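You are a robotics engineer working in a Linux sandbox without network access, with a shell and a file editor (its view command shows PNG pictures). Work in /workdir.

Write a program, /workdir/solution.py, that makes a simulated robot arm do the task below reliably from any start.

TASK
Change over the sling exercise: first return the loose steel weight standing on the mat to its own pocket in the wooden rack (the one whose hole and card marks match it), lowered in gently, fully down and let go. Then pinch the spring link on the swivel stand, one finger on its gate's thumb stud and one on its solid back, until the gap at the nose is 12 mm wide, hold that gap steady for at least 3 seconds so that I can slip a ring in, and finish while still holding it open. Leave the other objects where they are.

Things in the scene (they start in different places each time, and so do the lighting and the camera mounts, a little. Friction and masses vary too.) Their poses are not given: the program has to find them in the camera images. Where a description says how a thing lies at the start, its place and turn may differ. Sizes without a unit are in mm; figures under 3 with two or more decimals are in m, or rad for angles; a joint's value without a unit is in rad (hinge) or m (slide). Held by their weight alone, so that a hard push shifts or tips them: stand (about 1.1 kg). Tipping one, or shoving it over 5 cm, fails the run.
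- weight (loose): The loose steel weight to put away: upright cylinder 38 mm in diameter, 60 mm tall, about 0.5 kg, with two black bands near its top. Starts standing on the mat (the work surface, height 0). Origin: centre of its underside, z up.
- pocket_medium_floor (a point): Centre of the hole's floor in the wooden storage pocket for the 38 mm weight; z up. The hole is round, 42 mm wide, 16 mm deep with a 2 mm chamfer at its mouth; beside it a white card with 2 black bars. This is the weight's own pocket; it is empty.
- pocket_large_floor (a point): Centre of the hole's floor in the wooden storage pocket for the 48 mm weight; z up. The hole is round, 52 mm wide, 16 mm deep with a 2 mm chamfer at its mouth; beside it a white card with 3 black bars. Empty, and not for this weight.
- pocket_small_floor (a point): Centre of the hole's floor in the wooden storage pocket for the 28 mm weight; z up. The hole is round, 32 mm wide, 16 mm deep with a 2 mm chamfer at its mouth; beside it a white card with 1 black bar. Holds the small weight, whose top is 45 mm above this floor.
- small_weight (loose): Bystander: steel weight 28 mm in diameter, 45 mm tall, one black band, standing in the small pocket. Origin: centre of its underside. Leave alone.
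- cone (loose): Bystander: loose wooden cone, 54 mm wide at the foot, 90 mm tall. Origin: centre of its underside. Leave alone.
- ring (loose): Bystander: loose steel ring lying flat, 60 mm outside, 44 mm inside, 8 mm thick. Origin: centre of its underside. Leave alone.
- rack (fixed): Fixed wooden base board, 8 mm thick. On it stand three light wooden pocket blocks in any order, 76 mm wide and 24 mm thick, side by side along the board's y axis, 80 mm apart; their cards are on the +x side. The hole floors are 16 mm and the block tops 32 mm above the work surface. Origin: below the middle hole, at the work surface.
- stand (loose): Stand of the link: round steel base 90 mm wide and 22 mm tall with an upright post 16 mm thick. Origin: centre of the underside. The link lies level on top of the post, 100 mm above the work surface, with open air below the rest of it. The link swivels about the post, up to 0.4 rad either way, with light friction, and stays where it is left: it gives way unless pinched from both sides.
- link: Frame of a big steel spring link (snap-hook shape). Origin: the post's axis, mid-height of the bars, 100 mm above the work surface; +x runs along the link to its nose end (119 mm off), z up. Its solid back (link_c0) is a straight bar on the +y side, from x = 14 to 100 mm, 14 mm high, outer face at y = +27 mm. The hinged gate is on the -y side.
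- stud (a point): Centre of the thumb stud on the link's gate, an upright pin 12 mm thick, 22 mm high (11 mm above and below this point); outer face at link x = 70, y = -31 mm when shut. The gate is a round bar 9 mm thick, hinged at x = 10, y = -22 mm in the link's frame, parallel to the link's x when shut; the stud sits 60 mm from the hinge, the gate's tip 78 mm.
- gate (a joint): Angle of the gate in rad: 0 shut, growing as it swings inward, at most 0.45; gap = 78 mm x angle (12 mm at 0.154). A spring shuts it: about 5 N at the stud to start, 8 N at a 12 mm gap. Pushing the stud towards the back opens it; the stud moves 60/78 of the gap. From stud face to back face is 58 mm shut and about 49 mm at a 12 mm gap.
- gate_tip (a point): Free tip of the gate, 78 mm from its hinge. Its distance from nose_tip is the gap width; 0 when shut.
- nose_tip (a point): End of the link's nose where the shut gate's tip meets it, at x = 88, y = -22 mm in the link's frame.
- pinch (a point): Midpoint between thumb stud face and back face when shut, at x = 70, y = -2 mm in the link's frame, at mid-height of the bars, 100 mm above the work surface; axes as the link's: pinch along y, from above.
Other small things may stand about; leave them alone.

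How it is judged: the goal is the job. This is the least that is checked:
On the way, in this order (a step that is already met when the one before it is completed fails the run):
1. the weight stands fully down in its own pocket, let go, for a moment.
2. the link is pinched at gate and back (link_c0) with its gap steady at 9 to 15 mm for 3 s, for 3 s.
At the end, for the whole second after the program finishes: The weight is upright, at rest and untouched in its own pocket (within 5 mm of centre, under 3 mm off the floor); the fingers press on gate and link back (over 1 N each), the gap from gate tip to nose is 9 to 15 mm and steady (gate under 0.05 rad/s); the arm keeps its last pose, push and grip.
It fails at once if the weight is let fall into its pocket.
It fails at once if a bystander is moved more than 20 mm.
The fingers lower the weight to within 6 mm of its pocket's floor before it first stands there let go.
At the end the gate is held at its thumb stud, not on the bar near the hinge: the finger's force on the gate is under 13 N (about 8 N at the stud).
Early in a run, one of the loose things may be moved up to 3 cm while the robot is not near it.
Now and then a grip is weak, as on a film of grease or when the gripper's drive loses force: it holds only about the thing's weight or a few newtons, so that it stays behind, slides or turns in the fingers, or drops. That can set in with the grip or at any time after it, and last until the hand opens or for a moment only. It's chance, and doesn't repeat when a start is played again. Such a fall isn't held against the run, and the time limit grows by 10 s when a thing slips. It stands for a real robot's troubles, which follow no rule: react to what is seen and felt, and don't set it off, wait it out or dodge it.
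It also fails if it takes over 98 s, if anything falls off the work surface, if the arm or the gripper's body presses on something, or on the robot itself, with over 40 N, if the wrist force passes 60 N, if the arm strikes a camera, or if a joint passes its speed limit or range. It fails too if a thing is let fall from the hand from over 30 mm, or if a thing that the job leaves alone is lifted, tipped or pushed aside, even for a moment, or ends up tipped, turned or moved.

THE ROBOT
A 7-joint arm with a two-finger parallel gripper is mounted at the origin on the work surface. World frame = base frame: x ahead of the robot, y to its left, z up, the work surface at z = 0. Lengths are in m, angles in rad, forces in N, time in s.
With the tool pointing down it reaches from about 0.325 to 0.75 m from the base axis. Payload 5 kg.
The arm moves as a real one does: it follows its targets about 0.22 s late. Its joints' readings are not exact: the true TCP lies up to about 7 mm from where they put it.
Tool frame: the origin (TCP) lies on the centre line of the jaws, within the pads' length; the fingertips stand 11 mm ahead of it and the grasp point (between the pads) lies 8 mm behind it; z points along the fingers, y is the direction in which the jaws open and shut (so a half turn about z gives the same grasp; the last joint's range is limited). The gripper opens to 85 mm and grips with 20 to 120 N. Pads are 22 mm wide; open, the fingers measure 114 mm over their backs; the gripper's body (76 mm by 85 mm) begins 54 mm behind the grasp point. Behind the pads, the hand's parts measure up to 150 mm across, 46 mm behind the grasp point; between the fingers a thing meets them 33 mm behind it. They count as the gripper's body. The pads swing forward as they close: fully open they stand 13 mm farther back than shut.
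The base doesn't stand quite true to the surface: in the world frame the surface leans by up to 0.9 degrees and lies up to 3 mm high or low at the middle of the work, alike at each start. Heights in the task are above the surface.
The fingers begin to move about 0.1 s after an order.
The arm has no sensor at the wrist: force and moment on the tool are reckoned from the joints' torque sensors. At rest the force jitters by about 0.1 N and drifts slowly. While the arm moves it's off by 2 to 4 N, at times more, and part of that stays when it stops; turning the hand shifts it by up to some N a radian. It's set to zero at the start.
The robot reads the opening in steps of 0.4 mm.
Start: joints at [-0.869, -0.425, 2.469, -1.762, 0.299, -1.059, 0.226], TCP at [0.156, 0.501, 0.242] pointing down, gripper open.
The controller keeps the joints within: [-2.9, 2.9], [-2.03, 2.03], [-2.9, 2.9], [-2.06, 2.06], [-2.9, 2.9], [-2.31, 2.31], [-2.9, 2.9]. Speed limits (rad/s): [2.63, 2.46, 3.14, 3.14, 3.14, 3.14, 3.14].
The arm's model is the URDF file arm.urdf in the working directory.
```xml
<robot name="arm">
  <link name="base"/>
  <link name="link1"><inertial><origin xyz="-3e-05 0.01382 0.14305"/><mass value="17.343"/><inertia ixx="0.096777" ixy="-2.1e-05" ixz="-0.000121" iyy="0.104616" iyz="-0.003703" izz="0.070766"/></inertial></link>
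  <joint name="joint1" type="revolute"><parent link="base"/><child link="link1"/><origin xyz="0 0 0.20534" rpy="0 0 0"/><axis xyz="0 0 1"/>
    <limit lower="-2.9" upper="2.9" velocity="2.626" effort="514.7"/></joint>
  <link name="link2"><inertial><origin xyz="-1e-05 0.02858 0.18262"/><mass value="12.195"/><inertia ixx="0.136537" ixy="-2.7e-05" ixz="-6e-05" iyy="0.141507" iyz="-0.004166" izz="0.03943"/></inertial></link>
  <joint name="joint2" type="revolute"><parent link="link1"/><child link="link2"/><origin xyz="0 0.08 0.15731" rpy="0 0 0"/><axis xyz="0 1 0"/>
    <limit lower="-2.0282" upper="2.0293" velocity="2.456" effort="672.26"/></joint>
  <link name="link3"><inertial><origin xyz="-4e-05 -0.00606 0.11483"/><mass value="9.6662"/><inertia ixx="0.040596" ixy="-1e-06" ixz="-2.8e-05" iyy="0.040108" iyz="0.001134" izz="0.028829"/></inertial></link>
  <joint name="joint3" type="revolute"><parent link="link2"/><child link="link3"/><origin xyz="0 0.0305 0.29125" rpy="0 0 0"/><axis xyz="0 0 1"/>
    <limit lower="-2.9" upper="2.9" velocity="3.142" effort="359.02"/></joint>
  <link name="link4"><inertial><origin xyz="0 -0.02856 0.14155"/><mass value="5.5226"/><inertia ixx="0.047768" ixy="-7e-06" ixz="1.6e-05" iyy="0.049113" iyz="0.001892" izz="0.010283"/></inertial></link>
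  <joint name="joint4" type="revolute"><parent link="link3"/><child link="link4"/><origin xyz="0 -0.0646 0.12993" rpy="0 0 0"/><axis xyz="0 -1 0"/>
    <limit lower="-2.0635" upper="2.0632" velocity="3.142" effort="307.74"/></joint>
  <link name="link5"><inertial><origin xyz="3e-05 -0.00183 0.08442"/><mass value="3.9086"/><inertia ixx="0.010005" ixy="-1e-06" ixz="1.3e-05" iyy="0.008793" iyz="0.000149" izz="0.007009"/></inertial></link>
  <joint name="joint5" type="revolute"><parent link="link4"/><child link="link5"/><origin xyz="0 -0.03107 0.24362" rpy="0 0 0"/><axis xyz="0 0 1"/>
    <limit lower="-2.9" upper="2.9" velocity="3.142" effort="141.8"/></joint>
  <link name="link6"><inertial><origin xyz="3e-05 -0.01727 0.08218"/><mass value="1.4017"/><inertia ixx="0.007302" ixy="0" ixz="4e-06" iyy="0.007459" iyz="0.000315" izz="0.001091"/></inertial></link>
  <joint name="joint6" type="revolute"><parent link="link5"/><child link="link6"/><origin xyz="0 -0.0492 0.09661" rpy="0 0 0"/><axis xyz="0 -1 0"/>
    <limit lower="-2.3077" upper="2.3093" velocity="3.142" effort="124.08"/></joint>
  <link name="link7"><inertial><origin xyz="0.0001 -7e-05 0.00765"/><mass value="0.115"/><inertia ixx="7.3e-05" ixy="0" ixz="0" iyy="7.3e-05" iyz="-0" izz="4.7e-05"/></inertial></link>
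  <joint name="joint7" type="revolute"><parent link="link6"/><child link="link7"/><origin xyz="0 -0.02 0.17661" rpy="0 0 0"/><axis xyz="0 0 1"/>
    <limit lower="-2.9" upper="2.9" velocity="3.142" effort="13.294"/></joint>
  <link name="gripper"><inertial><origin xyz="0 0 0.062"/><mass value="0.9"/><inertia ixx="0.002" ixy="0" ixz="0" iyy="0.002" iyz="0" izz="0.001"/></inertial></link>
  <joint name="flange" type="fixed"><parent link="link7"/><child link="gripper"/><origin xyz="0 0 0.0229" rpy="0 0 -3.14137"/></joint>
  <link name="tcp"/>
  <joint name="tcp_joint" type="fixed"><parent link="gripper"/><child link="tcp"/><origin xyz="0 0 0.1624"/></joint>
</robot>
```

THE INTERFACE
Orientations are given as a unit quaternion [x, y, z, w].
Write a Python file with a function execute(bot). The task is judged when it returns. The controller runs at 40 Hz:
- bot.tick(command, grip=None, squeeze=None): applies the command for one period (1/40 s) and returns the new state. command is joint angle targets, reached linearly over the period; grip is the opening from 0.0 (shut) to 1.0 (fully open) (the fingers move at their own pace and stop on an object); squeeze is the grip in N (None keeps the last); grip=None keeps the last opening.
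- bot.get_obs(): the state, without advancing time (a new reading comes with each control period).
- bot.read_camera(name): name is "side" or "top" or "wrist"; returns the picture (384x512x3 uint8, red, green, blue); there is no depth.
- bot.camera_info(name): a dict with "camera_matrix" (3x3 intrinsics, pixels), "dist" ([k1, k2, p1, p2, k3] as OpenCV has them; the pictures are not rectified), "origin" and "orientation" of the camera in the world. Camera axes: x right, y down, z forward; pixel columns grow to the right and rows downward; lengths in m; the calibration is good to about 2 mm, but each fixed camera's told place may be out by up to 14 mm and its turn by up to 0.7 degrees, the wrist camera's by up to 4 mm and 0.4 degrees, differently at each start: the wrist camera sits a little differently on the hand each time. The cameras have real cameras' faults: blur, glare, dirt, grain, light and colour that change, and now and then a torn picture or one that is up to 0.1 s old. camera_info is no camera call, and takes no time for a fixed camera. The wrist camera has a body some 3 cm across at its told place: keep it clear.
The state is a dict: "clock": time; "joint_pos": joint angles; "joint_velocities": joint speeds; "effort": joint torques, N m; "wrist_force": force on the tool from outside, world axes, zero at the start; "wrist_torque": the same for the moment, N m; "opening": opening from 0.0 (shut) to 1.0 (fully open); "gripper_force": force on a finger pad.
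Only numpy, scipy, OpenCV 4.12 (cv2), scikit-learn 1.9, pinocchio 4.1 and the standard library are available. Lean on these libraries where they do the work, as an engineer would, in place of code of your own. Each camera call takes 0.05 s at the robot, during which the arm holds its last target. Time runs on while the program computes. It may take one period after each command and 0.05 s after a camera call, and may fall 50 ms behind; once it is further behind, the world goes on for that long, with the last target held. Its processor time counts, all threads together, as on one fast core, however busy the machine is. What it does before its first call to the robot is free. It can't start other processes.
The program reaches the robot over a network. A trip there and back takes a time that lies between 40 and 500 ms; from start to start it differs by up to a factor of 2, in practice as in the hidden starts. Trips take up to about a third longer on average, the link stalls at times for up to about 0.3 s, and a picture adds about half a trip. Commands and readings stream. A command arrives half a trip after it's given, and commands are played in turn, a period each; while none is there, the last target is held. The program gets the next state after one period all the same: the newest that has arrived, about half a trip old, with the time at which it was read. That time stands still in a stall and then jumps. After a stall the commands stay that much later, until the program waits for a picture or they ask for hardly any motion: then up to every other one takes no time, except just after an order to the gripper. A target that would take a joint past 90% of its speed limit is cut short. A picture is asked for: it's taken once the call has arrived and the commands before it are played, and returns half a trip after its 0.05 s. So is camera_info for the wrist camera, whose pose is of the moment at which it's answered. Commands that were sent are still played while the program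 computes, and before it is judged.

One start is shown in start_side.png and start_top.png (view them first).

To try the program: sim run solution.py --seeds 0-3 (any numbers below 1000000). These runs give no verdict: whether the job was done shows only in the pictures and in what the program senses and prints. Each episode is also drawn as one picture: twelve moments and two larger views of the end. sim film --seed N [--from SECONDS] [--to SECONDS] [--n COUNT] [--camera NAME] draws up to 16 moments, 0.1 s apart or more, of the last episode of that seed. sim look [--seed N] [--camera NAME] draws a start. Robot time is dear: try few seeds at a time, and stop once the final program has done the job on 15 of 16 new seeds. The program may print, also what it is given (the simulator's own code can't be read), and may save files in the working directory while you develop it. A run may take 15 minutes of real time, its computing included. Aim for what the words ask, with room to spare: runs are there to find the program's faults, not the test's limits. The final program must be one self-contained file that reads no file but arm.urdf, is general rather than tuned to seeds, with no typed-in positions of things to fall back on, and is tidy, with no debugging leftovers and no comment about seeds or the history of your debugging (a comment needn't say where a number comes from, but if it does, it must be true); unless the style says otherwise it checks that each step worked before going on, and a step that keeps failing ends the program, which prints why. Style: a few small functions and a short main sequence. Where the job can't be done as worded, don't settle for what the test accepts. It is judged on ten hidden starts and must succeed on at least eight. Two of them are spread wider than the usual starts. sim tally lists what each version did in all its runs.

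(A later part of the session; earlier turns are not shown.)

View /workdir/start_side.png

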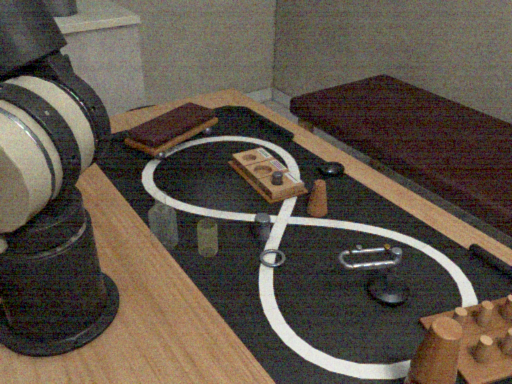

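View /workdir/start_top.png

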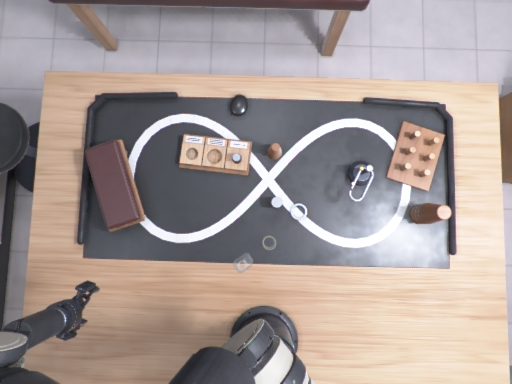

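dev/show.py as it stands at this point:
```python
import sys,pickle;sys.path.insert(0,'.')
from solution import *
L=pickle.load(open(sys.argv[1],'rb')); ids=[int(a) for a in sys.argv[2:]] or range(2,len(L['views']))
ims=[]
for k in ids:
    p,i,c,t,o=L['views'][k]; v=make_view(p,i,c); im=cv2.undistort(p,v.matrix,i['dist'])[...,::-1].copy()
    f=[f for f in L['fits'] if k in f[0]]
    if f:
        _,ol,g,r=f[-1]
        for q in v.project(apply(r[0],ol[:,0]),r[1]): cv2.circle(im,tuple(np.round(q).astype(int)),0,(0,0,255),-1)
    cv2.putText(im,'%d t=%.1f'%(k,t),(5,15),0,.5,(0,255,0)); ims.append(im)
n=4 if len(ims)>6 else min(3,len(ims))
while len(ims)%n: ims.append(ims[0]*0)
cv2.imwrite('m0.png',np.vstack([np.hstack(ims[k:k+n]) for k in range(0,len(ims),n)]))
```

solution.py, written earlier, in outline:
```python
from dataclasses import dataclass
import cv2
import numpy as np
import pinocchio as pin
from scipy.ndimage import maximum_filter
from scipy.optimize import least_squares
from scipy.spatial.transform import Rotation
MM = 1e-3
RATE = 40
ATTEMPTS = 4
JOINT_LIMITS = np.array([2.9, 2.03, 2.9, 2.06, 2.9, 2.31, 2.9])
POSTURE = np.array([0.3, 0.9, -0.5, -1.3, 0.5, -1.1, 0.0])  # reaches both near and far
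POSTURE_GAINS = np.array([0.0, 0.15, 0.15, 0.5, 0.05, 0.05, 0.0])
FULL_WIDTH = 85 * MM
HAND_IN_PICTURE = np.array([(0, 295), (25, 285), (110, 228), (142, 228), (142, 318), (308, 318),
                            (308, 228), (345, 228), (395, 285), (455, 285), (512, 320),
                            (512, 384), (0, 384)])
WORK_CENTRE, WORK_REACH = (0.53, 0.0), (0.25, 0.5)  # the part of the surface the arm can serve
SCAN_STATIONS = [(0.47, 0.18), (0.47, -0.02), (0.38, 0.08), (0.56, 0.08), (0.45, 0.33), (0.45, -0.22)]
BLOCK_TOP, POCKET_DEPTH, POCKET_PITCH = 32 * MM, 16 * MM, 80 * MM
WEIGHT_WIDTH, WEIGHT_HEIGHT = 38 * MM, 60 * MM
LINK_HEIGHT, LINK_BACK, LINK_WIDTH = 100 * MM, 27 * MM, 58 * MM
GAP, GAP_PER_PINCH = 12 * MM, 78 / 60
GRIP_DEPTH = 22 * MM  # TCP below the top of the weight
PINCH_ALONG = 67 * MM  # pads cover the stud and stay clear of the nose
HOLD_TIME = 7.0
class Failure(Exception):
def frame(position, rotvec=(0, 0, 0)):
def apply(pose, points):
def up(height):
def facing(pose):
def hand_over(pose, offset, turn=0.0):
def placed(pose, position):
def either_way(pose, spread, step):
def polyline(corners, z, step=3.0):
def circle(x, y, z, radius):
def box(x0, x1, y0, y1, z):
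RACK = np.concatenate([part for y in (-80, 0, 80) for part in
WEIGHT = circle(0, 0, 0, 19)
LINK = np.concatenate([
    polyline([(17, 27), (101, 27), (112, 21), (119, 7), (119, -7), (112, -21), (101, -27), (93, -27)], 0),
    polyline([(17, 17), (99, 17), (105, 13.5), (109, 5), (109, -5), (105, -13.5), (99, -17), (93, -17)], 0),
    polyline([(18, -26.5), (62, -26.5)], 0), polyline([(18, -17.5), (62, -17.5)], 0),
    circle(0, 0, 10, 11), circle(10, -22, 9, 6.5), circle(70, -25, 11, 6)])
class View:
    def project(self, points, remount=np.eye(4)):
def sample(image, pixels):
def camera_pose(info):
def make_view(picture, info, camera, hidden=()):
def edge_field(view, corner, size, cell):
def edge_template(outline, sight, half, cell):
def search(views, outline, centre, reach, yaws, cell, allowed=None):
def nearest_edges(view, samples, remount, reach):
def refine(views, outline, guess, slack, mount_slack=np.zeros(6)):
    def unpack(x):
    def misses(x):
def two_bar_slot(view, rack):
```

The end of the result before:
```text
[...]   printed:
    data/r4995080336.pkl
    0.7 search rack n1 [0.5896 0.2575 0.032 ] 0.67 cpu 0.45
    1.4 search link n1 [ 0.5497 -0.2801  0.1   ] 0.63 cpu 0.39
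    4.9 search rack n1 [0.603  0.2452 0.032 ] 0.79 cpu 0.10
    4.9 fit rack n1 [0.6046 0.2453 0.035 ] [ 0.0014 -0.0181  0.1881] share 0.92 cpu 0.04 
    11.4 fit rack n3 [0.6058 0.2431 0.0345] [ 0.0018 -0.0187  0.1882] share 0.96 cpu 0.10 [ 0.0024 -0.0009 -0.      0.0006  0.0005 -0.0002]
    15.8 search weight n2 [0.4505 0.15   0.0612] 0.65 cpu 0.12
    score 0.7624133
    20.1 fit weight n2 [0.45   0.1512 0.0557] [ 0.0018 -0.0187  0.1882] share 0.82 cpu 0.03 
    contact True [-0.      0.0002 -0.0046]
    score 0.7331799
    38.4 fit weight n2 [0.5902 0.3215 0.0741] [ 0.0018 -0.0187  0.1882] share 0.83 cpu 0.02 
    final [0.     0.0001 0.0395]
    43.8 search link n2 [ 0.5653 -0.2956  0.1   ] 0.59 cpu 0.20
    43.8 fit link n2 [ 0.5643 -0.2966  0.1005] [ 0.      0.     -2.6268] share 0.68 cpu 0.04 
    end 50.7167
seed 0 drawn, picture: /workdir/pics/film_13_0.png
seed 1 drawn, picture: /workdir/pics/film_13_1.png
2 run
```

```bash
cd /workdir; python3 dev/show.py data/r4995080484.pkl 6 7 8 9 10 11 12 13 14 15 16 17 18 19; cp m0.png m1.png;python3 dev/show.py data/r4995080336.pkl 8 9 10 11 12 13 14 15 16 17 18
cat > dev/ticks.py <<'E'
import sys,pickle,numpy as np
np.set_printoptions(precision=1,suppress=True,linewidth=170,floatmode='fixed')
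T=np.array(pickle.load(open(sys.argv[1],'rb'))['ticks']);a,b,n=map(float,sys.argv[2:5])
for r in T[(T[:,0]>a)&(T[:,0]<b)][::int(n)]: print('%.2f'%r[0],r[1:4]*1e3,(r[4:7]-r[1:4])*1e3,r[7:10],r[10:])
E
python3 dev/ticks.py data/r4995080484.pkl 22.5 33 5; echo;  python3 dev/ticks.py data/r4995080336.pkl 26 34 5;  python3 dev/ticks.py data/r4995080336.pkl 45.5 51 6
```

View /workdir/m1.png

View /workdir/m0.png

```text
22.52 [456.9 121.4  81.0] [-4.8 29.2 22.4] [ 6.4 -7.3 -0.4] [85.2  0.0]
22.62 [457.1 121.4  71.8] [-3.4 23.6 27.5] [ 5.6 -6.9 -0.9] [85.2  0.0]
22.77 [457.3 121.5  60.3] [-1.5  9.7 31.6] [ 6.7 -6.9 -0.5] [85.2  0.0]
22.88 [457.5 121.6  48.7] [-1.0  2.7 39.0] [ 5.5 -5.3  0.4] [85.2  0.0]
23.02 [457.7 121.6  39.5] [-0.3  0.3 43.2] [ 5.5 -8.5  1.9] [85.2  0.0]
23.14 [457.8 121.6  34.7] [-0.2  1.5 40.5] [ 6.5 -8.7  0.2] [85.2  0.0]
23.26 [457.8 121.6  34.3] [-0.3  1.3 30.7] [ 4.5 -6.7  1.1] [85.2  0.0]
23.38 [457.8 121.6  34.3] [-0.7  0.1 18.7] [ 5.2 -7.9  0.1] [85.2  0.0]
23.51 [457.8 121.6  34.3] [-0.9 -0.6  8.5] [ 5.5 -7.3  0.8] [85.2  0.0]
23.63 [457.8 121.6  34.3] [-0.8 -0.6  2.7] [ 5.6 -9.6 -0.2] [85.2  0.0]
23.77 [457.8 121.6  34.3] [-0.1 -0.2  1.1] [ 5.1 -9.7  0.3] [85.2  0.0]
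23.86 [457.8 121.6  34.3] [0.2 0.1 1.0] [ 5.1 -9.9 -0.1] [85.2  0.0]
24.00 [457.8 121.6  34.3] [0.3 0.4 0.8] [ 4.9 -9.6 -0.5] [85.2  0.0]
24.06 [457.8 121.6  34.3] [0.4 0.4 0.8] [ 5.2 -9.7 -0.7] [85.2  0.0]
24.06 [457.8 121.6  34.3] [0.4 0.4 0.8] [ 5.2 -9.7 -0.7] [85.2  0.0]
24.38 [457.8 121.6  34.3] [0.0 0.0 0.1] [ 6.0 -9.9 -0.1] [52.5  0.0]
24.51 [457.8 121.6  34.3] [ 0.0 -0.0  0.1] [ 3.2 -8.6 28.6] [37.1 33.3]
24.64 [457.8 121.6  34.3] [ 0.0 -0.0  0.1] [ 3.0 -8.6 26.4] [37.1 33.2]
25.03 [457.8 121.6  34.7] [-0.0 -0.1 -0.5] [ 5.4 -9.7 -1.7] [37.1 23.0]
25.18 [457.8 121.6  39.5] [-0.0 -0.0 -5.2] [  5.3 -10.0  -1.8] [37.1 23.0]
25.32 [457.8 121.6  48.5] [ -0.0  -0.1 -14.3] [ 5.4 -9.9 -1.9] [37.1 23.0]
25.45 [457.8 121.6  60.0] [ -0.4  -0.1 -25.2] [ 6.6 -7.6 -2.4] [37.1 22.6]
25.57 [457.8 121.6  71.5] [ -1.3  -1.1 -31.7] [ 5.8 -8.0 -3.4] [37.1 19.5]
25.69 [457.8 121.6  80.5] [ -0.5  -0.9 -31.8] [ 4.7 -8.2 -7.6] [36.4 41.1]
25.78 [457.8 121.6  85.3] [ -0.0   0.0 -28.3] [ 5.4 -7.8 -5.8] [36.4 40.9]
25.78 [459.0 121.2  85.7] [ -1.3   0.4 -28.7] [ 5.4 -7.8 -5.8] [36.4 40.9]
26.06 [466.5 119.0  85.6] [-7.9  3.5 -7.2] [ 6.0 -7.8 -5.1] [36.4 40.9]
26.18 [479.8 114.9  85.5] [-21.6   7.3  -4.3] [ 6.3 -8.2 -6.8] [36.4 40.9]
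26.31 [497.3 109.6  85.3] [-40.0  11.7  -2.6] [ 5.8 -8.7 -8.2] [36.4 40.9]
26.45 [516.8 103.7  85.1] [-57.4  17.4  -0.2] [ 4.2 -9.1 -7.5] [36.4 40.9]
26.57 [535.7  97.9  84.9] [-69.8  22.5   0.9] [ 3.4 -8.2 -6.5] [36.4 40.9]
26.69 [551.8  93.0  84.7] [-74.9  24.1   1.2] [ 3.4 -7.3 -7.5] [36.4 40.9]
26.82 [563.0  89.6  84.5] [-70.1  21.8   1.2] [ 4.8 -8.8 -5.8] [36.4 40.9]
26.91 [567.8  88.1  84.5] [-61.9  18.8   1.0] [ 4.4 -7.2 -7.0] [36.4 40.9]
26.92 [570.6  87.6  84.5] [-63.4  19.0   0.9] [ 4.2 -8.1 -7.5] [36.4 40.9]
27.18 [580.7  85.7  84.7] [-36.0   8.4  -0.2] [ 5.9 -6.9 -6.7] [36.4 40.9]
27.32 [596.1  82.8  85.0] [-37.8   6.4  -0.9] [ 6.7 -7.5 -8.2] [36.4 40.9]
27.42 [613.5  79.5  85.3] [-50.3   8.3  -1.3] [ 6.4 -7.7 -6.4] [36.4 40.9]
27.56 [628.9  76.6  85.5] [-60.5  11.6  -0.9] [ 4.1 -7.6 -6.2] [36.4 40.9]
27.66 [639.0  74.7  85.7] [-64.2  14.1  -0.4] [ 3.6 -7.0 -7.2] [36.4 40.9]
27.82 [641.6  74.2  85.7] [-50.7  11.8  -0.2] [ 3.4 -7.8 -7.2] [36.4 40.9]
27.93 [641.6  74.2  85.7] [-36.1   8.2  -0.3] [ 2.8 -7.5 -6.9] [36.4 40.9]
28.07 [641.6  74.2  85.7] [-19.8   4.5  -0.5] [ 6.1 -7.6 -6.8] [36.4 40.9]
28.19 [641.6  74.2  85.7] [-8.5  1.5 -0.9] [ 5.2 -7.9 -7.7] [36.4 40.9]
28.32 [641.6  74.2  85.7] [-3.1 -0.5 -1.1] [ 5.0 -8.1 -6.7] [36.4 40.9]
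28.42 [641.6  74.2  85.7] [-1.7 -0.2 -0.4] [ 5.2 -7.7 -6.5] [36.4 40.9]
28.42 [641.6  74.2  85.7] [-1.7 -0.2 -0.4] [ 5.2 -7.7 -6.5] [36.4 40.9]
28.69 [641.6  74.2  85.7] [-0.3  1.0  0.2] [ 6.2 -7.9 -7.4] [36.4 40.9]
29.12 [641.6  74.2  85.7] [0.1 0.1 0.3] [ 5.9 -7.4 -7.1] [36.4 40.9]
29.26 [641.6  74.2  85.1] [0.1 0.1 0.9] [ 5.7 -7.1 -7.1] [36.4 40.9]
29.38 [641.7  74.2  83.8] [0.0 0.1 2.1] [ 5.7 -7.4 -7.1] [36.4 40.9]
29.52 [641.7  74.2  81.7] [-0.1  0.0  4.0] [ 5.7 -7.3 -6.9] [36.4 40.9]
29.62 [641.7  74.2  79.2] [-0.3 -0.0  6.2] [ 5.7 -7.3 -7.3] [36.4 40.9]
29.76 [641.8  74.2  76.2] [ 0.2 -0.2  7.9] [ 6.1 -6.9 -6.7] [36.4 40.9]
29.88 [641.9  74.2  73.2] [ 0.3 -0.3  9.2] [ 5.6 -6.2 -6.1] [36.4 40.9]
30.01 [641.9  74.3  70.3] [-0.0 -0.3  9.1] [ 6.2 -6.9 -5.7] [36.4 40.9]
30.13 [641.9  74.3  67.7] [-0.1 -0.2  8.8] [ 6.2 -7.2 -5.1] [36.4 40.9]
30.15 [642.0  74.3  65.7] [-0.1 -0.2 10.4] [ 6.4 -7.4 -4.9] [36.4 40.9]
30.38 [642.0  74.3  64.3] [-0.2 -0.1  6.6] [ 7.3 -7.3 -6.1] [36.4 40.9]
30.49 [642.0  74.3  63.8] [-0.3 -0.2  5.4] [ 7.6 -7.5 -5.4] [36.4 40.9]
30.63 [642.0  74.3  63.4] [ 0.0 -0.1  4.7] [ 7.0 -8.0 -5.3] [36.4 40.9]
30.75 [642.0  74.3  62.9] [ 0.2 -0.0  3.9] [ 6.3 -7.4 -4.6] [36.4 40.9]
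30.88 [642.2  74.2  66.0] [ 0.1 -0.0 -0.1] [-1.8 -5.9 46.8] [36.4 46.0]
30.99 [642.2  74.2  66.0] [ 0.2 -0.0 -0.1] [-5.2 -7.0 47.3] [36.4 46.0]
31.13 [642.2  74.2  66.0] [ 0.4 -0.0 -0.1] [-8.5 -7.5 50.8] [36.4 46.4]
31.24 [642.2  74.2  66.0] [ 0.4 -0.0 -0.1] [-7.0 -6.1 43.9] [36.4 45.9]
31.38 [642.2  74.2  66.0] [ 0.5 -0.0  0.0] [ 1.5 -8.0 19.0] [36.4 43.4]
31.50 [642.2  74.2  66.0] [ 0.5 -0.0  0.0] [ 1.3 -7.9 18.9] [36.4 43.4]
31.63 [642.2  74.2  66.0] [ 0.4 -0.0  0.0] [ 2.1 -8.2 16.4] [36.4 43.2]
31.75 [642.2  74.2  66.0] [ 0.5 -0.0  0.0] [ 1.9 -7.9 16.3] [36.4 43.2]
31.82 [642.2  74.2  66.0] [ 0.4 -0.0  0.0] [ 2.1 -8.1 16.6] [36.4 43.2]
32.01 [642.2  74.2  66.0] [ 0.5 -0.0  0.0] [ 1.8 -8.0 16.5] [36.4 43.2]
32.14 [642.2  74.2  66.0] [ 0.4 -0.0  0.0] [ 2.0 -8.2 16.5] [36.4 43.2]
32.26 [642.2  74.2  66.0] [ 0.5 -0.0  0.0] [ 2.0 -8.0 16.5] [36.4 43.2]
32.69 [642.2  74.2  66.0] [ 0.5 -0.0  0.0] [ 1.6 -8.3 16.5] [36.4 43.2]
32.78 [642.2  74.2  66.0] [ 0.4 -0.0  0.0] [ 1.9 -8.2 16.5] [36.4 43.2]
32.92 [642.2  74.2  66.0] [ 0.4  0.1 -0.1] [ 6.4 -8.2  1.4] [40.2  0.0]

26.02 [516.2 307.2  83.2] [-14.7 -30.7  -0.3] [-4.9 -1.8 -4.3] [37.1 35.5]
26.13 [518.9 307.8  83.3] [-11.7 -17.8  -0.7] [-7.4 -0.8 -5.5] [37.1 35.5]
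26.26 [529.0 309.8  83.5] [-17.3  -9.6  -1.2] [-4.9  0.7 -4.9] [37.1 35.5]
26.39 [544.4 312.7  83.8] [-29.7  -7.9  -1.2] [-5.1 -0.4 -5.1] [37.1 35.5]
26.52 [561.8 316.0  84.1] [-42.6  -8.7  -0.4] [-5.6 -1.1 -5.5] [37.1 35.5]
26.64 [577.2 319.0  84.4] [-48.9  -8.3   0.1] [-6.6 -0.1 -3.5] [37.1 35.5]
26.77 [587.3 320.9  84.6] [-45.2  -7.6  -0.1] [-6.1 -1.0 -3.1] [37.1 35.5]
26.80 [590.0 321.4  84.6] [-43.7  -7.5  -0.2] [-6.1 -1.0 -3.3] [37.1 35.5]
27.02 [590.0 321.4  84.6] [-17.0  -3.4  -0.6] [-5.6  1.0 -4.9] [37.1 35.5]
27.14 [590.0 321.4  84.6] [-7.9 -3.1 -1.5] [-5.3 -1.3 -4.9] [37.1 35.5]
27.27 [590.0 321.4  84.6] [-3.2 -1.9 -0.6] [-5.4 -0.6 -5.7] [37.1 35.5]
27.38 [590.0 321.4  84.6] [-1.6  0.3  0.1] [-5.7  0.3 -5.8] [37.1 35.5]
27.52 [590.0 321.4  84.6] [-0.7  0.7  0.7] [-6.0 -0.4 -5.7] [37.1 35.5]
27.65 [590.0 321.4  84.6] [-0.3  0.5  0.5] [-6.2 -0.1 -5.7] [37.1 35.5]
28.03 [590.0 321.4  84.2] [-0.0  0.0  0.4] [-5.6  0.4 -4.8] [37.1 35.5]
28.16 [590.0 321.4  83.0] [-0.1  0.0  1.6] [-5.5  0.4 -4.9] [37.1 35.5]
28.29 [590.0 321.4  81.1] [-0.1 -0.0  3.5] [-5.4  0.2 -4.7] [37.1 35.5]
28.41 [590.1 321.4  78.6] [-0.2 -0.1  5.7] [-5.2  0.1 -4.9] [37.1 35.5]
28.54 [590.1 321.4  75.7] [0.1 0.1 7.5] [-5.7 -0.4 -4.5] [37.1 35.5]
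28.66 [590.2 321.4  72.7] [0.2 0.1 8.8] [-5.2 -0.0 -4.8] [37.1 35.5]
28.78 [590.2 321.5  69.8] [ 0.1 -0.1  9.4] [-4.2 -0.1 -4.2] [37.1 35.5]
28.90 [590.3 321.5  67.1] [-0.1  0.0  9.5] [-4.4  1.3 -4.7] [37.1 35.5]
29.03 [590.3 321.5  64.9] [-0.2  0.1  8.4] [-3.9  1.6 -3.9] [37.1 35.5]
29.17 [590.3 321.5  63.4] [-0.1 -0.2  6.8] [-3.3  2.6 -4.4] [37.1 35.5]
29.28 [590.4 321.5  62.7] [-0.0 -0.3  5.1] [-4.1  1.9 -3.8] [37.1 35.5]
29.41 [590.4 321.5  62.4] [ 0.0 -0.3  3.2] [-5.0  1.3 -4.0] [37.1 35.5]
29.52 [590.4 321.5  61.9] [ 0.1 -0.4  2.2] [-4.8  1.3 -2.8] [37.1 35.5]
29.66 [590.4 321.5  61.4] [ 0.1 -0.4  1.7] [-4.2  1.0 -2.9] [37.1 35.5]
29.77 [590.4 321.5  60.9] [ 0.1 -0.2  1.8] [-5.0  0.8 -3.2] [37.1 35.5]
29.91 [590.4 321.5  60.4] [0.1 0.0 1.8] [-4.4  0.6 -3.4] [37.1 35.5]
30.04 [590.4 321.5  59.9] [ 0.0 -0.0  1.7] [-4.9  0.3 -3.0] [37.1 35.5]
30.17 [590.4 321.5  59.4] [-0.0 -0.0  1.5] [-5.1  0.6 -3.0] [37.1 35.5]
30.29 [590.4 321.5  58.9] [-0.0 -0.1  1.5] [-5.1  0.7 -3.2] [37.1 35.5]
30.40 [590.4 321.5  58.4] [ 0.0 -0.1  1.6] [-4.8  1.7 -3.3] [37.1 35.5]
30.52 [590.4 321.5  57.9] [ 0.0 -0.1  1.7] [-4.5  1.9 -3.2] [37.1 35.5]
30.67 [590.4 321.5  57.4] [ 0.0 -0.1  1.6] [-4.6  2.0 -3.5] [37.1 35.5]
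30.78 [590.5 321.5  56.9] [ 0.0 -0.1  1.6] [-4.6  2.4 -3.3] [37.1 35.5]
30.92 [590.5 321.5  56.4] [ 0.0 -0.1  1.6] [-4.1  1.7 -3.5] [37.1 35.5]
31.02 [590.5 321.5  55.9] [ 0.1 -0.2  1.7] [-4.5  1.6 -3.7] [37.1 35.5]
31.17 [590.5 321.5  55.4] [ 0.0 -0.1  1.6] [-4.6  1.6 -3.5] [37.1 35.5]
31.29 [590.5 321.5  54.9] [-0.1  0.0  1.5] [-4.7  0.9 -3.3] [37.1 35.5]
31.42 [590.5 321.5  54.4] [-0.1  0.1  1.5] [-4.5  0.8 -3.1] [37.1 35.5]
31.54 [590.5 321.5  53.9] [-0.1  0.1  1.5] [-4.8  0.4 -3.4] [37.1 35.5]
31.66 [590.5 321.5  53.4] [-0.1  0.1  1.6] [-5.4  0.7 -3.3] [37.1 35.5]
31.78 [590.5 321.5  52.9] [-0.1  0.1  1.6] [-5.7  1.0 -3.4] [37.1 35.5]
31.92 [590.5 321.5  52.4] [-0.1  0.2  1.6] [-5.7  1.2 -3.7] [37.1 35.5]
32.04 [590.5 321.5  51.9] [-0.1  0.2  1.6] [-5.5  1.0 -3.2] [37.1 35.5]
32.16 [590.6 321.6  51.4] [-0.1  0.2  1.6] [-6.1  0.9 -3.5] [37.1 35.5]
32.28 [590.6 321.6  50.9] [-0.1  0.2  1.6] [-5.8  0.7 -3.4] [37.1 35.5]
32.42 [590.6 321.6  50.4] [-0.1  0.2  1.6] [-7.6  0.4  6.1] [37.1 36.3]
32.54 [590.4 321.8  52.1] [ 0.1 -0.0 -0.0] [-10.6   0.8  12.9] [37.1 36.8]
32.66 [590.4 321.8  52.1] [ 0.2 -0.0 -0.1] [-12.5  -0.8  20.5] [37.1 37.5]
32.79 [590.4 321.8  52.1] [ 0.2 -0.0 -0.1] [-12.9  -0.6  20.9] [37.1 37.5]
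32.92 [590.4 321.8  52.1] [ 0.2 -0.0 -0.1] [-12.1  -0.9  17.7] [37.1 37.5]
33.33 [590.4 321.8  52.1] [ 0.2 -0.0 -0.1] [-12.0  -0.7  16.6] [37.1 37.3]
33.46 [590.4 321.8  52.1] [ 0.2 -0.0 -0.1] [-12.2  -0.8  16.5] [37.1 37.3]
33.56 [590.4 321.8  52.1] [ 0.2 -0.0 -0.1] [-6.6  0.8  1.8] [42.8  0.0]
33.69 [590.4 321.8  52.1] [ 0.2 -0.0 -0.1] [-6.7  0.6  0.9] [55.2  0.0]
33.83 [590.4 321.8  52.1] [ 0.2 -0.0 -0.1] [-6.7  0.6  0.9] [55.2  0.0]
33.96 [590.4 321.8  53.6] [ 0.2 -0.0 -1.6] [-6.6  0.6  1.0] [55.2  0.0]
45.51 [ 505.0 -327.8   96.5] [-0.2  0.1  2.6] [-2.1  0.2  0.2] [85.2  0.0]
45.66 [ 505.0 -327.8   96.5] [ 0.0 -0.0  0.9] [-2.7 -0.3  0.2] [69.4  0.0]
45.82 [ 505.0 -327.8   96.5] [ 0.2 -0.1  0.7] [-2.6 -1.0  0.6] [64.2  0.0]
45.96 [ 505.0 -327.8   96.5] [ 0.2 -0.1  0.5] [-3.0 -0.6  0.6] [64.2  0.0]
46.11 [ 505.0 -327.8   96.5] [ 0.0 -0.0  0.1] [-3.6 -0.2  0.1] [64.2  0.0]
46.53 [ 505.0 -327.8   96.5] [-0.0 -0.0 -0.0] [-3.7 -0.6  0.2] [64.2  0.0]
46.68 [ 505.0 -327.8   96.5] [-0.0 -0.0 -0.0] [-3.8 -0.8  0.2] [64.2  0.0]
46.85 [ 505.0 -327.8   96.5] [-0.0 -0.0 -0.0] [-3.6 -0.9  0.1] [63.0  0.0]
47.01 [ 505.0 -327.8   96.5] [-0.0 -0.0  0.0] [-3.6 -0.8  0.4] [61.5  0.0]
47.16 [ 505.0 -327.8   96.5] [-0.0 -0.0  0.0] [-3.6 -0.8  0.1] [60.4  0.0]
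47.31 [ 505.2 -328.1   96.6] [-0.2  0.3 -0.2] [-4.0 -0.8  0.3] [59.3  0.2]
47.44 [ 505.5 -328.6   96.8] [-0.5  0.8 -0.4] [-4.6 -0.5  0.7] [58.5  0.4]
47.61 [ 505.8 -329.1   97.1] [-0.8  1.3 -0.6] [-4.6 -3.1  7.7] [57.4  5.7]
47.75 [ 506.1 -329.6   97.3] [-0.7  1.5 -0.6] [-6.3 -3.1  6.6] [56.3  5.9]
47.90 [ 506.4 -330.1   97.5] [-0.6  1.8 -0.5] [-6.1 -2.7  6.8] [54.8  6.3]
48.06 [ 506.6 -330.7   97.8] [-0.6  1.8 -0.5] [-4.8  0.3  5.9] [53.7  5.8]
48.19 [ 506.9 -331.2   98.0] [-0.7  1.9 -0.6] [-4.5  0.6  5.8] [52.9  5.9]
48.36 [ 507.2 -331.7   98.2] [-0.7  1.8 -0.5] [-4.7  0.6  6.3] [51.4  6.4]
48.51 [ 507.3 -331.8   98.3] [-0.6  1.5 -0.4] [-4.3  0.5  5.9] [50.3  6.8]
48.66 [ 507.3 -331.8   98.3] [-0.3  1.1 -0.2] [-5.2  0.8  5.5] [49.2  7.2]
48.80 [ 507.3 -331.8   98.3] [-0.2  0.8 -0.1] [-4.5  2.2  4.6] [48.8  6.6]
48.96 [ 507.3 -331.8   98.3] [ 0.1  0.5 -0.1] [-3.5  2.2  4.1] [48.8  6.6]
49.11 [ 507.3 -331.8   98.3] [ 0.2  0.3 -0.1] [-2.5  2.4  2.5] [48.8  6.8]
49.26 [ 507.3 -331.8   98.3] [ 0.2  0.2 -0.1] [-1.7  2.7  1.6] [48.8  6.9]
49.40 [ 507.3 -331.8   98.3] [ 0.1  0.1 -0.1] [-1.4  2.1  1.1] [48.8  7.0]
49.55 [ 507.3 -331.8   98.3] [ 0.1  0.1 -0.1] [-1.2  2.0  1.2] [48.8  7.1]
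49.70 [ 507.3 -331.8   98.3] [ 0.1  0.1 -0.1] [-1.2  1.6  0.8] [48.8  7.2]
49.86 [ 507.3 -331.8   98.3] [ 0.0  0.1 -0.1] [-0.9  1.5  1.1] [48.8  7.3]
49.99 [ 507.3 -331.8   98.3] [ 0.0  0.0 -0.1] [-1.0  1.6  0.7] [48.8  7.3]
50.16 [ 507.3 -331.8   98.3] [ 0.0  0.0 -0.1] [-1.0  1.3  1.0] [48.8  7.3]
50.31 [ 507.3 -331.8   98.3] [ 0.0  0.1 -0.1] [-0.8  1.5  0.8] [48.8  7.3]
```

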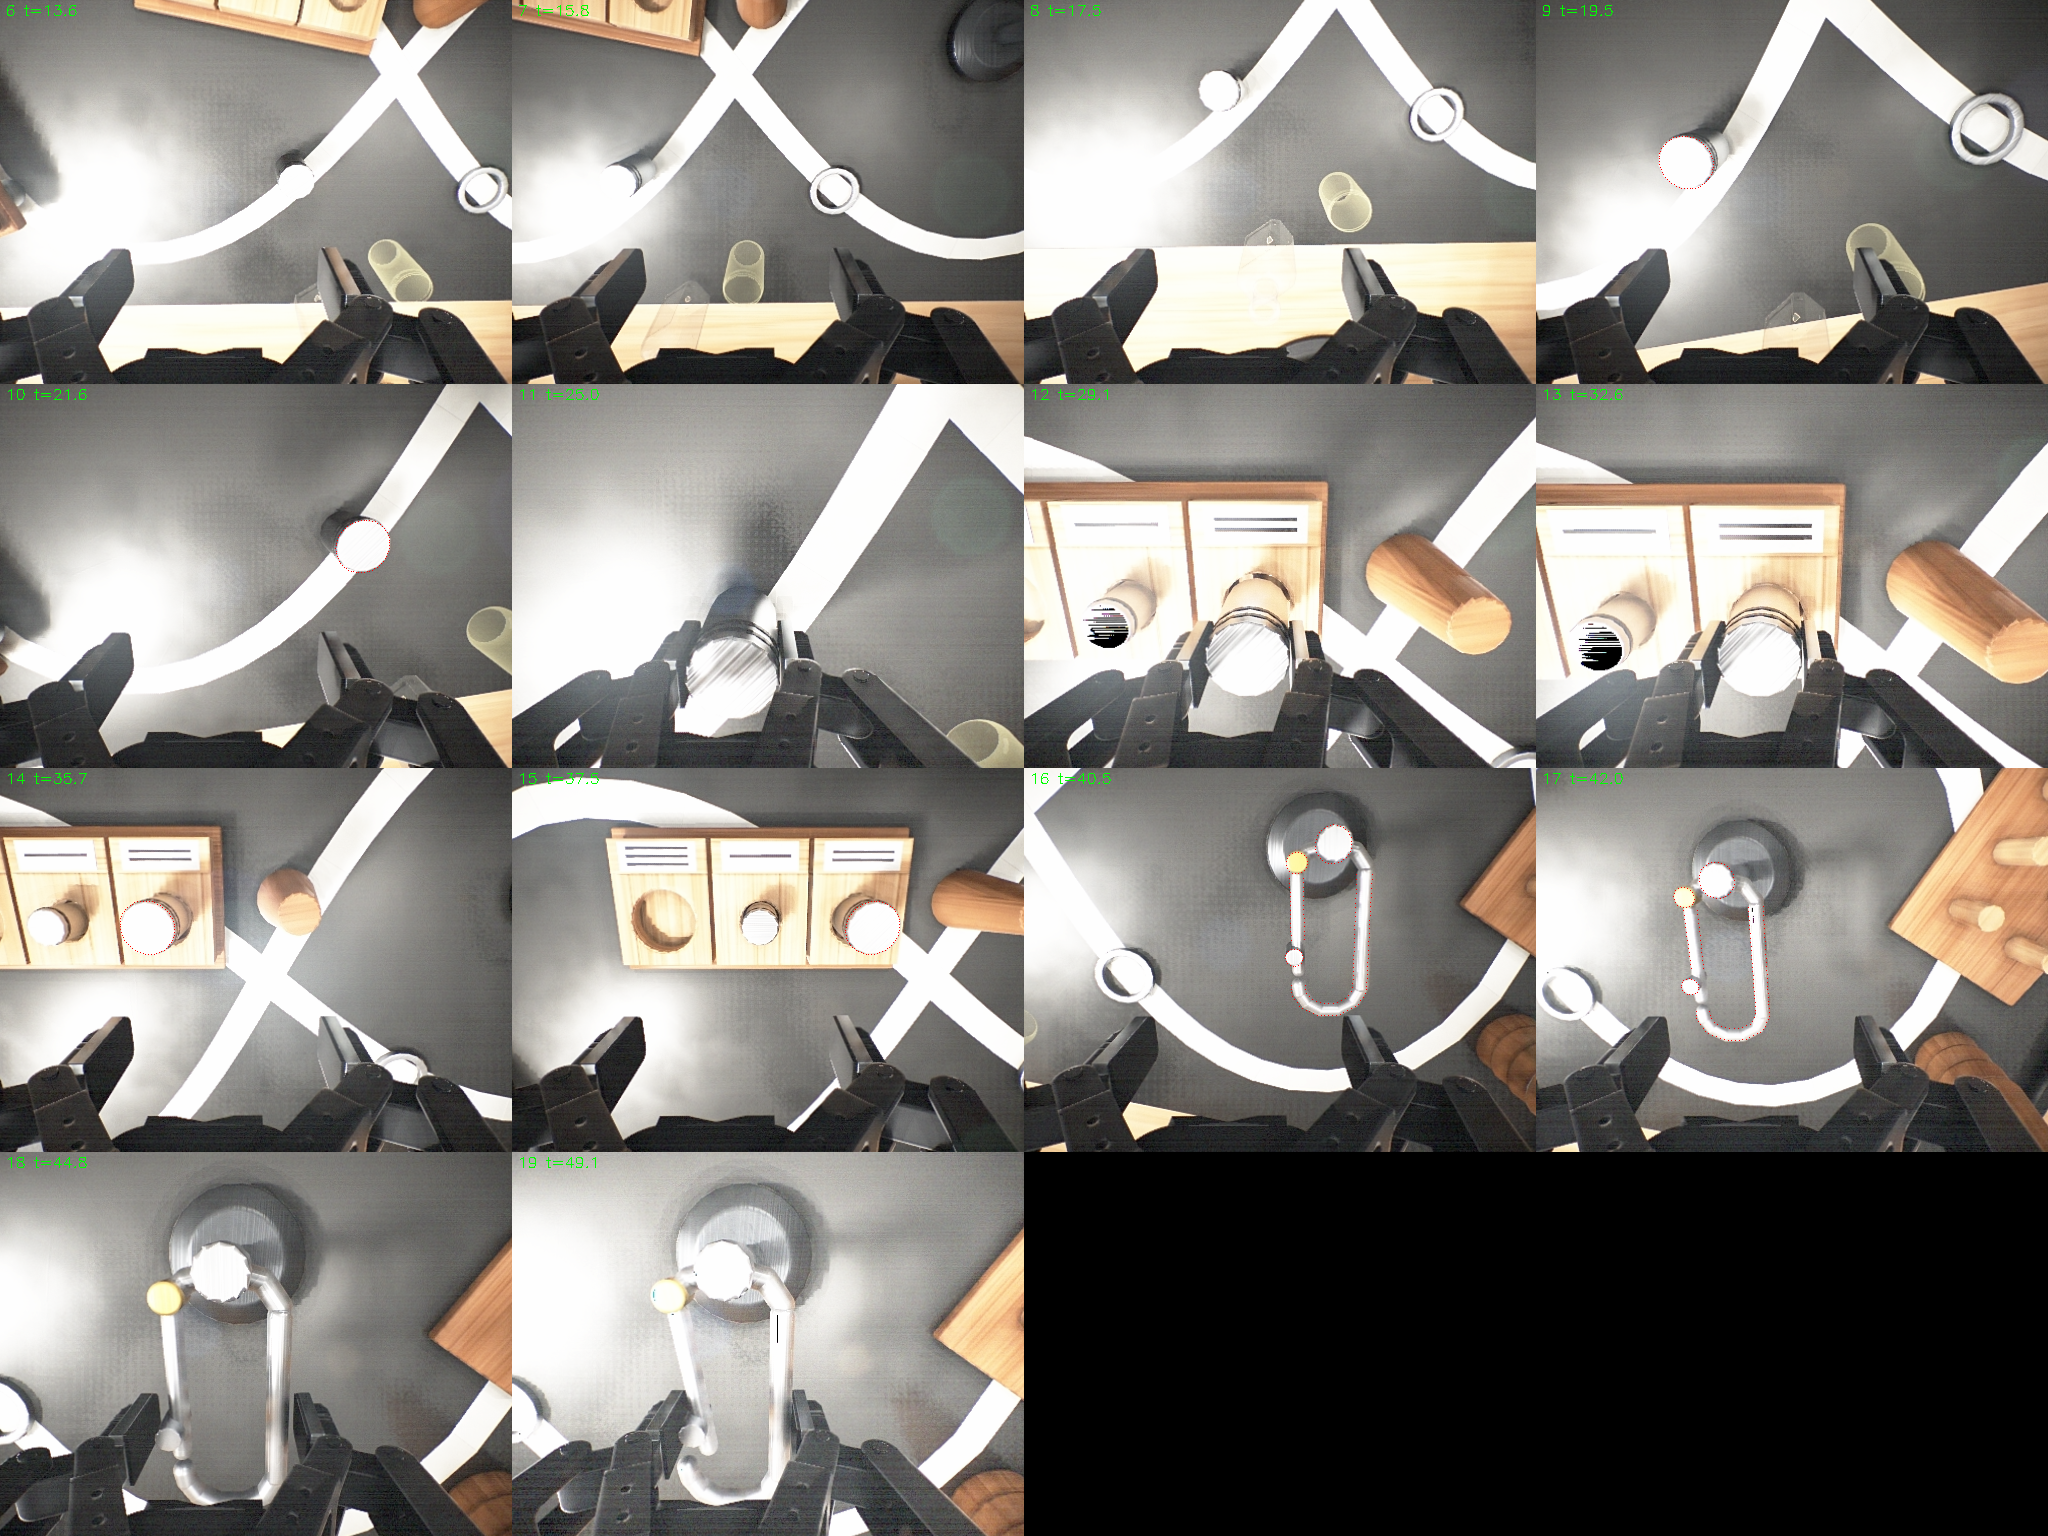

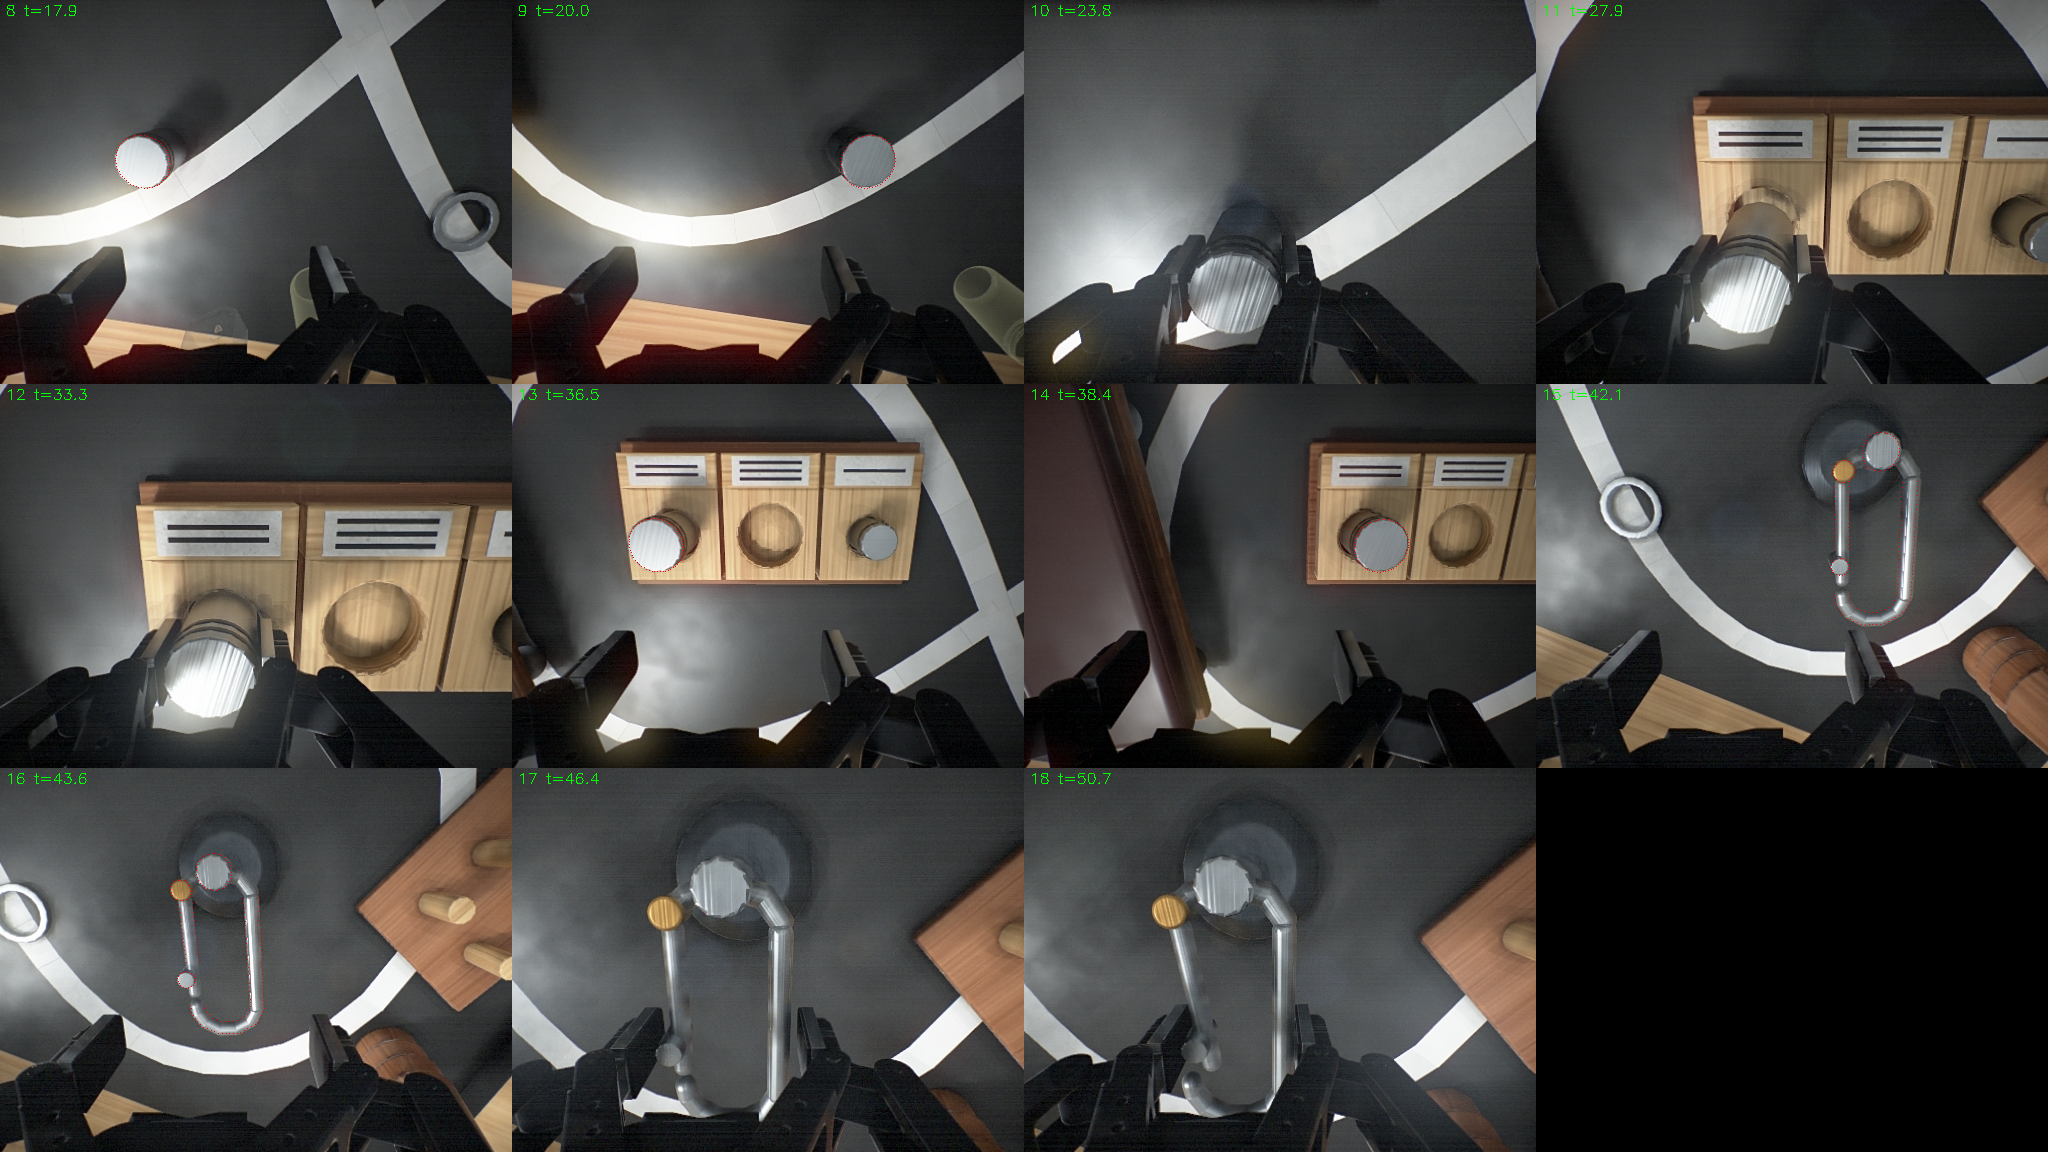

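```bash
cd /workdir; cat > dev/t3.py <<'E'
import sys,pickle;sys.path.insert(0,'.')
from solution import *
np.set_printoptions(precision=4,suppress=True,linewidth=170)
ims=[]
for f,ks in (('data/r4995080484.pkl',(11,12)),('data/r4995080336.pkl',(10,11))):
    L=pickle.load(open(f,'rb'))
    V=[make_view(p,i,c,[HAND_IN_PICTURE]) for p,i,c,t,o in L['views']]
    rack=[x for x in L['fits'] if len(x[0])==3][0][3][0]
    for ids,o,g,r in L['fits']:
        if len(o)==len(WEIGHT):
            for rad in (19,18.5,18,17.5):
                p,_,sh=refine([V[k] for k in ids],circle(0,0,0,rad),r[0]@frame(up(.002)),(.003,.003,.003,0,0,0));print(rad,(np.linalg.inv(rack)@p)[:3,3],round(sh,2))
    for k in ks: ims.append(cv2.resize(L['views'][k][0][180:350,150:300,::-1],None,fx=3.4,fy=3.4,interpolation=cv2.INTER_CUBIC))
    # side profile of the held weight
    k=ks[1];v=make_view(*L['views'][k][:3]);hand=None
    import pinocchio as pin
    m=pin.buildModelFromUrdf('arm.urdf');d=m.createData();pin.framesForwardKinematics(m,d,L['views'][k][4]['joint_pos']);hand=d.oMf[m.getFrameId('tcp')].homogeneous@np.diag([1.,-1,-1,1])
    for rad in (19,18.5,18,17.5):
        g=hand@frame(up(.026 if k==11 else .013))
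        p,_,sh=refine([v],circle(0,0,0,rad),g,(.003,.003,.005,0,0,0));print('  hand',rad,(np.linalg.inv(hand)@p)[:3,3],round(sh,2))
        if rad==18: P=p
    zs=np.arange(2,-25,-1.);pts=np.array([[(.019*np.cos(a),.019*np.sin(a),z/1000) for a in np.linspace(-.4,.4,15)] for z in zs])
    print(list(zip(zs.astype(int).tolist(),sample(v.image,v.project(apply(P,pts))).mean(axis=(1,2)).astype(int).tolist())))
cv2.imwrite('m0.png',np.hstack(ims))
E
python3 dev/t3.py
```

View /workdir/m0.png

```text
19 [-0.1903 -0.0678  0.0238] 0.85
18.5 [-0.1898 -0.0677  0.025 ] 0.97
18 [-0.1894 -0.0677  0.0258] 0.87
17.5 [-0.1893 -0.0677  0.0274] 0.57
19 [ 0.0014 -0.0788  0.0389] 0.84
18.5 [ 0.0014 -0.0791  0.0399] 0.87
18 [ 0.0014 -0.0795  0.0398] 0.82
17.5 [ 0.0019 -0.0787  0.0427] 0.59
  hand 19 [-0.0049  0.0007  0.0048] 0.95
  hand 18.5 [-0.0027  0.0003  0.0083] 0.91
  hand 18 [-0.0006 -0.      0.0115] 0.95
  hand 17.5 [ 0.0014 -0.0005  0.0147] 0.95
[(2, 215), (1, 203), (0, 213), (-1, 219), (-2, 218), (-3, 222), (-4, 216), (-5, 172), (-6, 121), (-7, 133), (-8, 168), (-9, 210), (-10, 239), (-11, 234), (-12, 186), (-13, 129), (-14, 122), (-15, 153), (-16, 189), (-17, 224), (-18, 239), (-19, 241), (-20, 239), (-21, 239), (-22, 238), (-23, 238), (-24, 237)]
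19 [-0.1699 -0.061   0.0246] 0.85
18.5 [-0.1691 -0.0604  0.0267] 0.82
18 [-0.1698 -0.0604  0.0263] 0.81
17.5 [-0.1694 -0.0611  0.028 ] 0.78
19 [0.0002 0.0797 0.0402] 0.88
18.5 [0.     0.0804 0.0406] 0.85
18 [0.0002 0.0807 0.0415] 0.99
17.5 [0.0006 0.0802 0.0429] 0.85
  hand 19 [-0.0059  0.0013  0.0177] 0.93
  hand 18.5 [-0.0036  0.0007  0.0209] 0.93
  hand 18 [-0.0017  0.0002  0.0236] 0.93
  hand 17.5 [ 0.0006 -0.0003  0.0268] 0.93
[(2, 109), (1, 87), (0, 86), (-1, 88), (-2, 86), (-3, 86), (-4, 87), (-5, 78), (-6, 59), (-7, 54), (-8, 60), (-9, 73), (-10, 91), (-11, 94), (-12, 83), (-13, 59), (-14, 52), (-15, 61), (-16, 73), (-17, 94), (-18, 103), (-19, 103), (-20, 102), (-21, 101), (-22, 101), (-23, 101), (-24, 101)]
```

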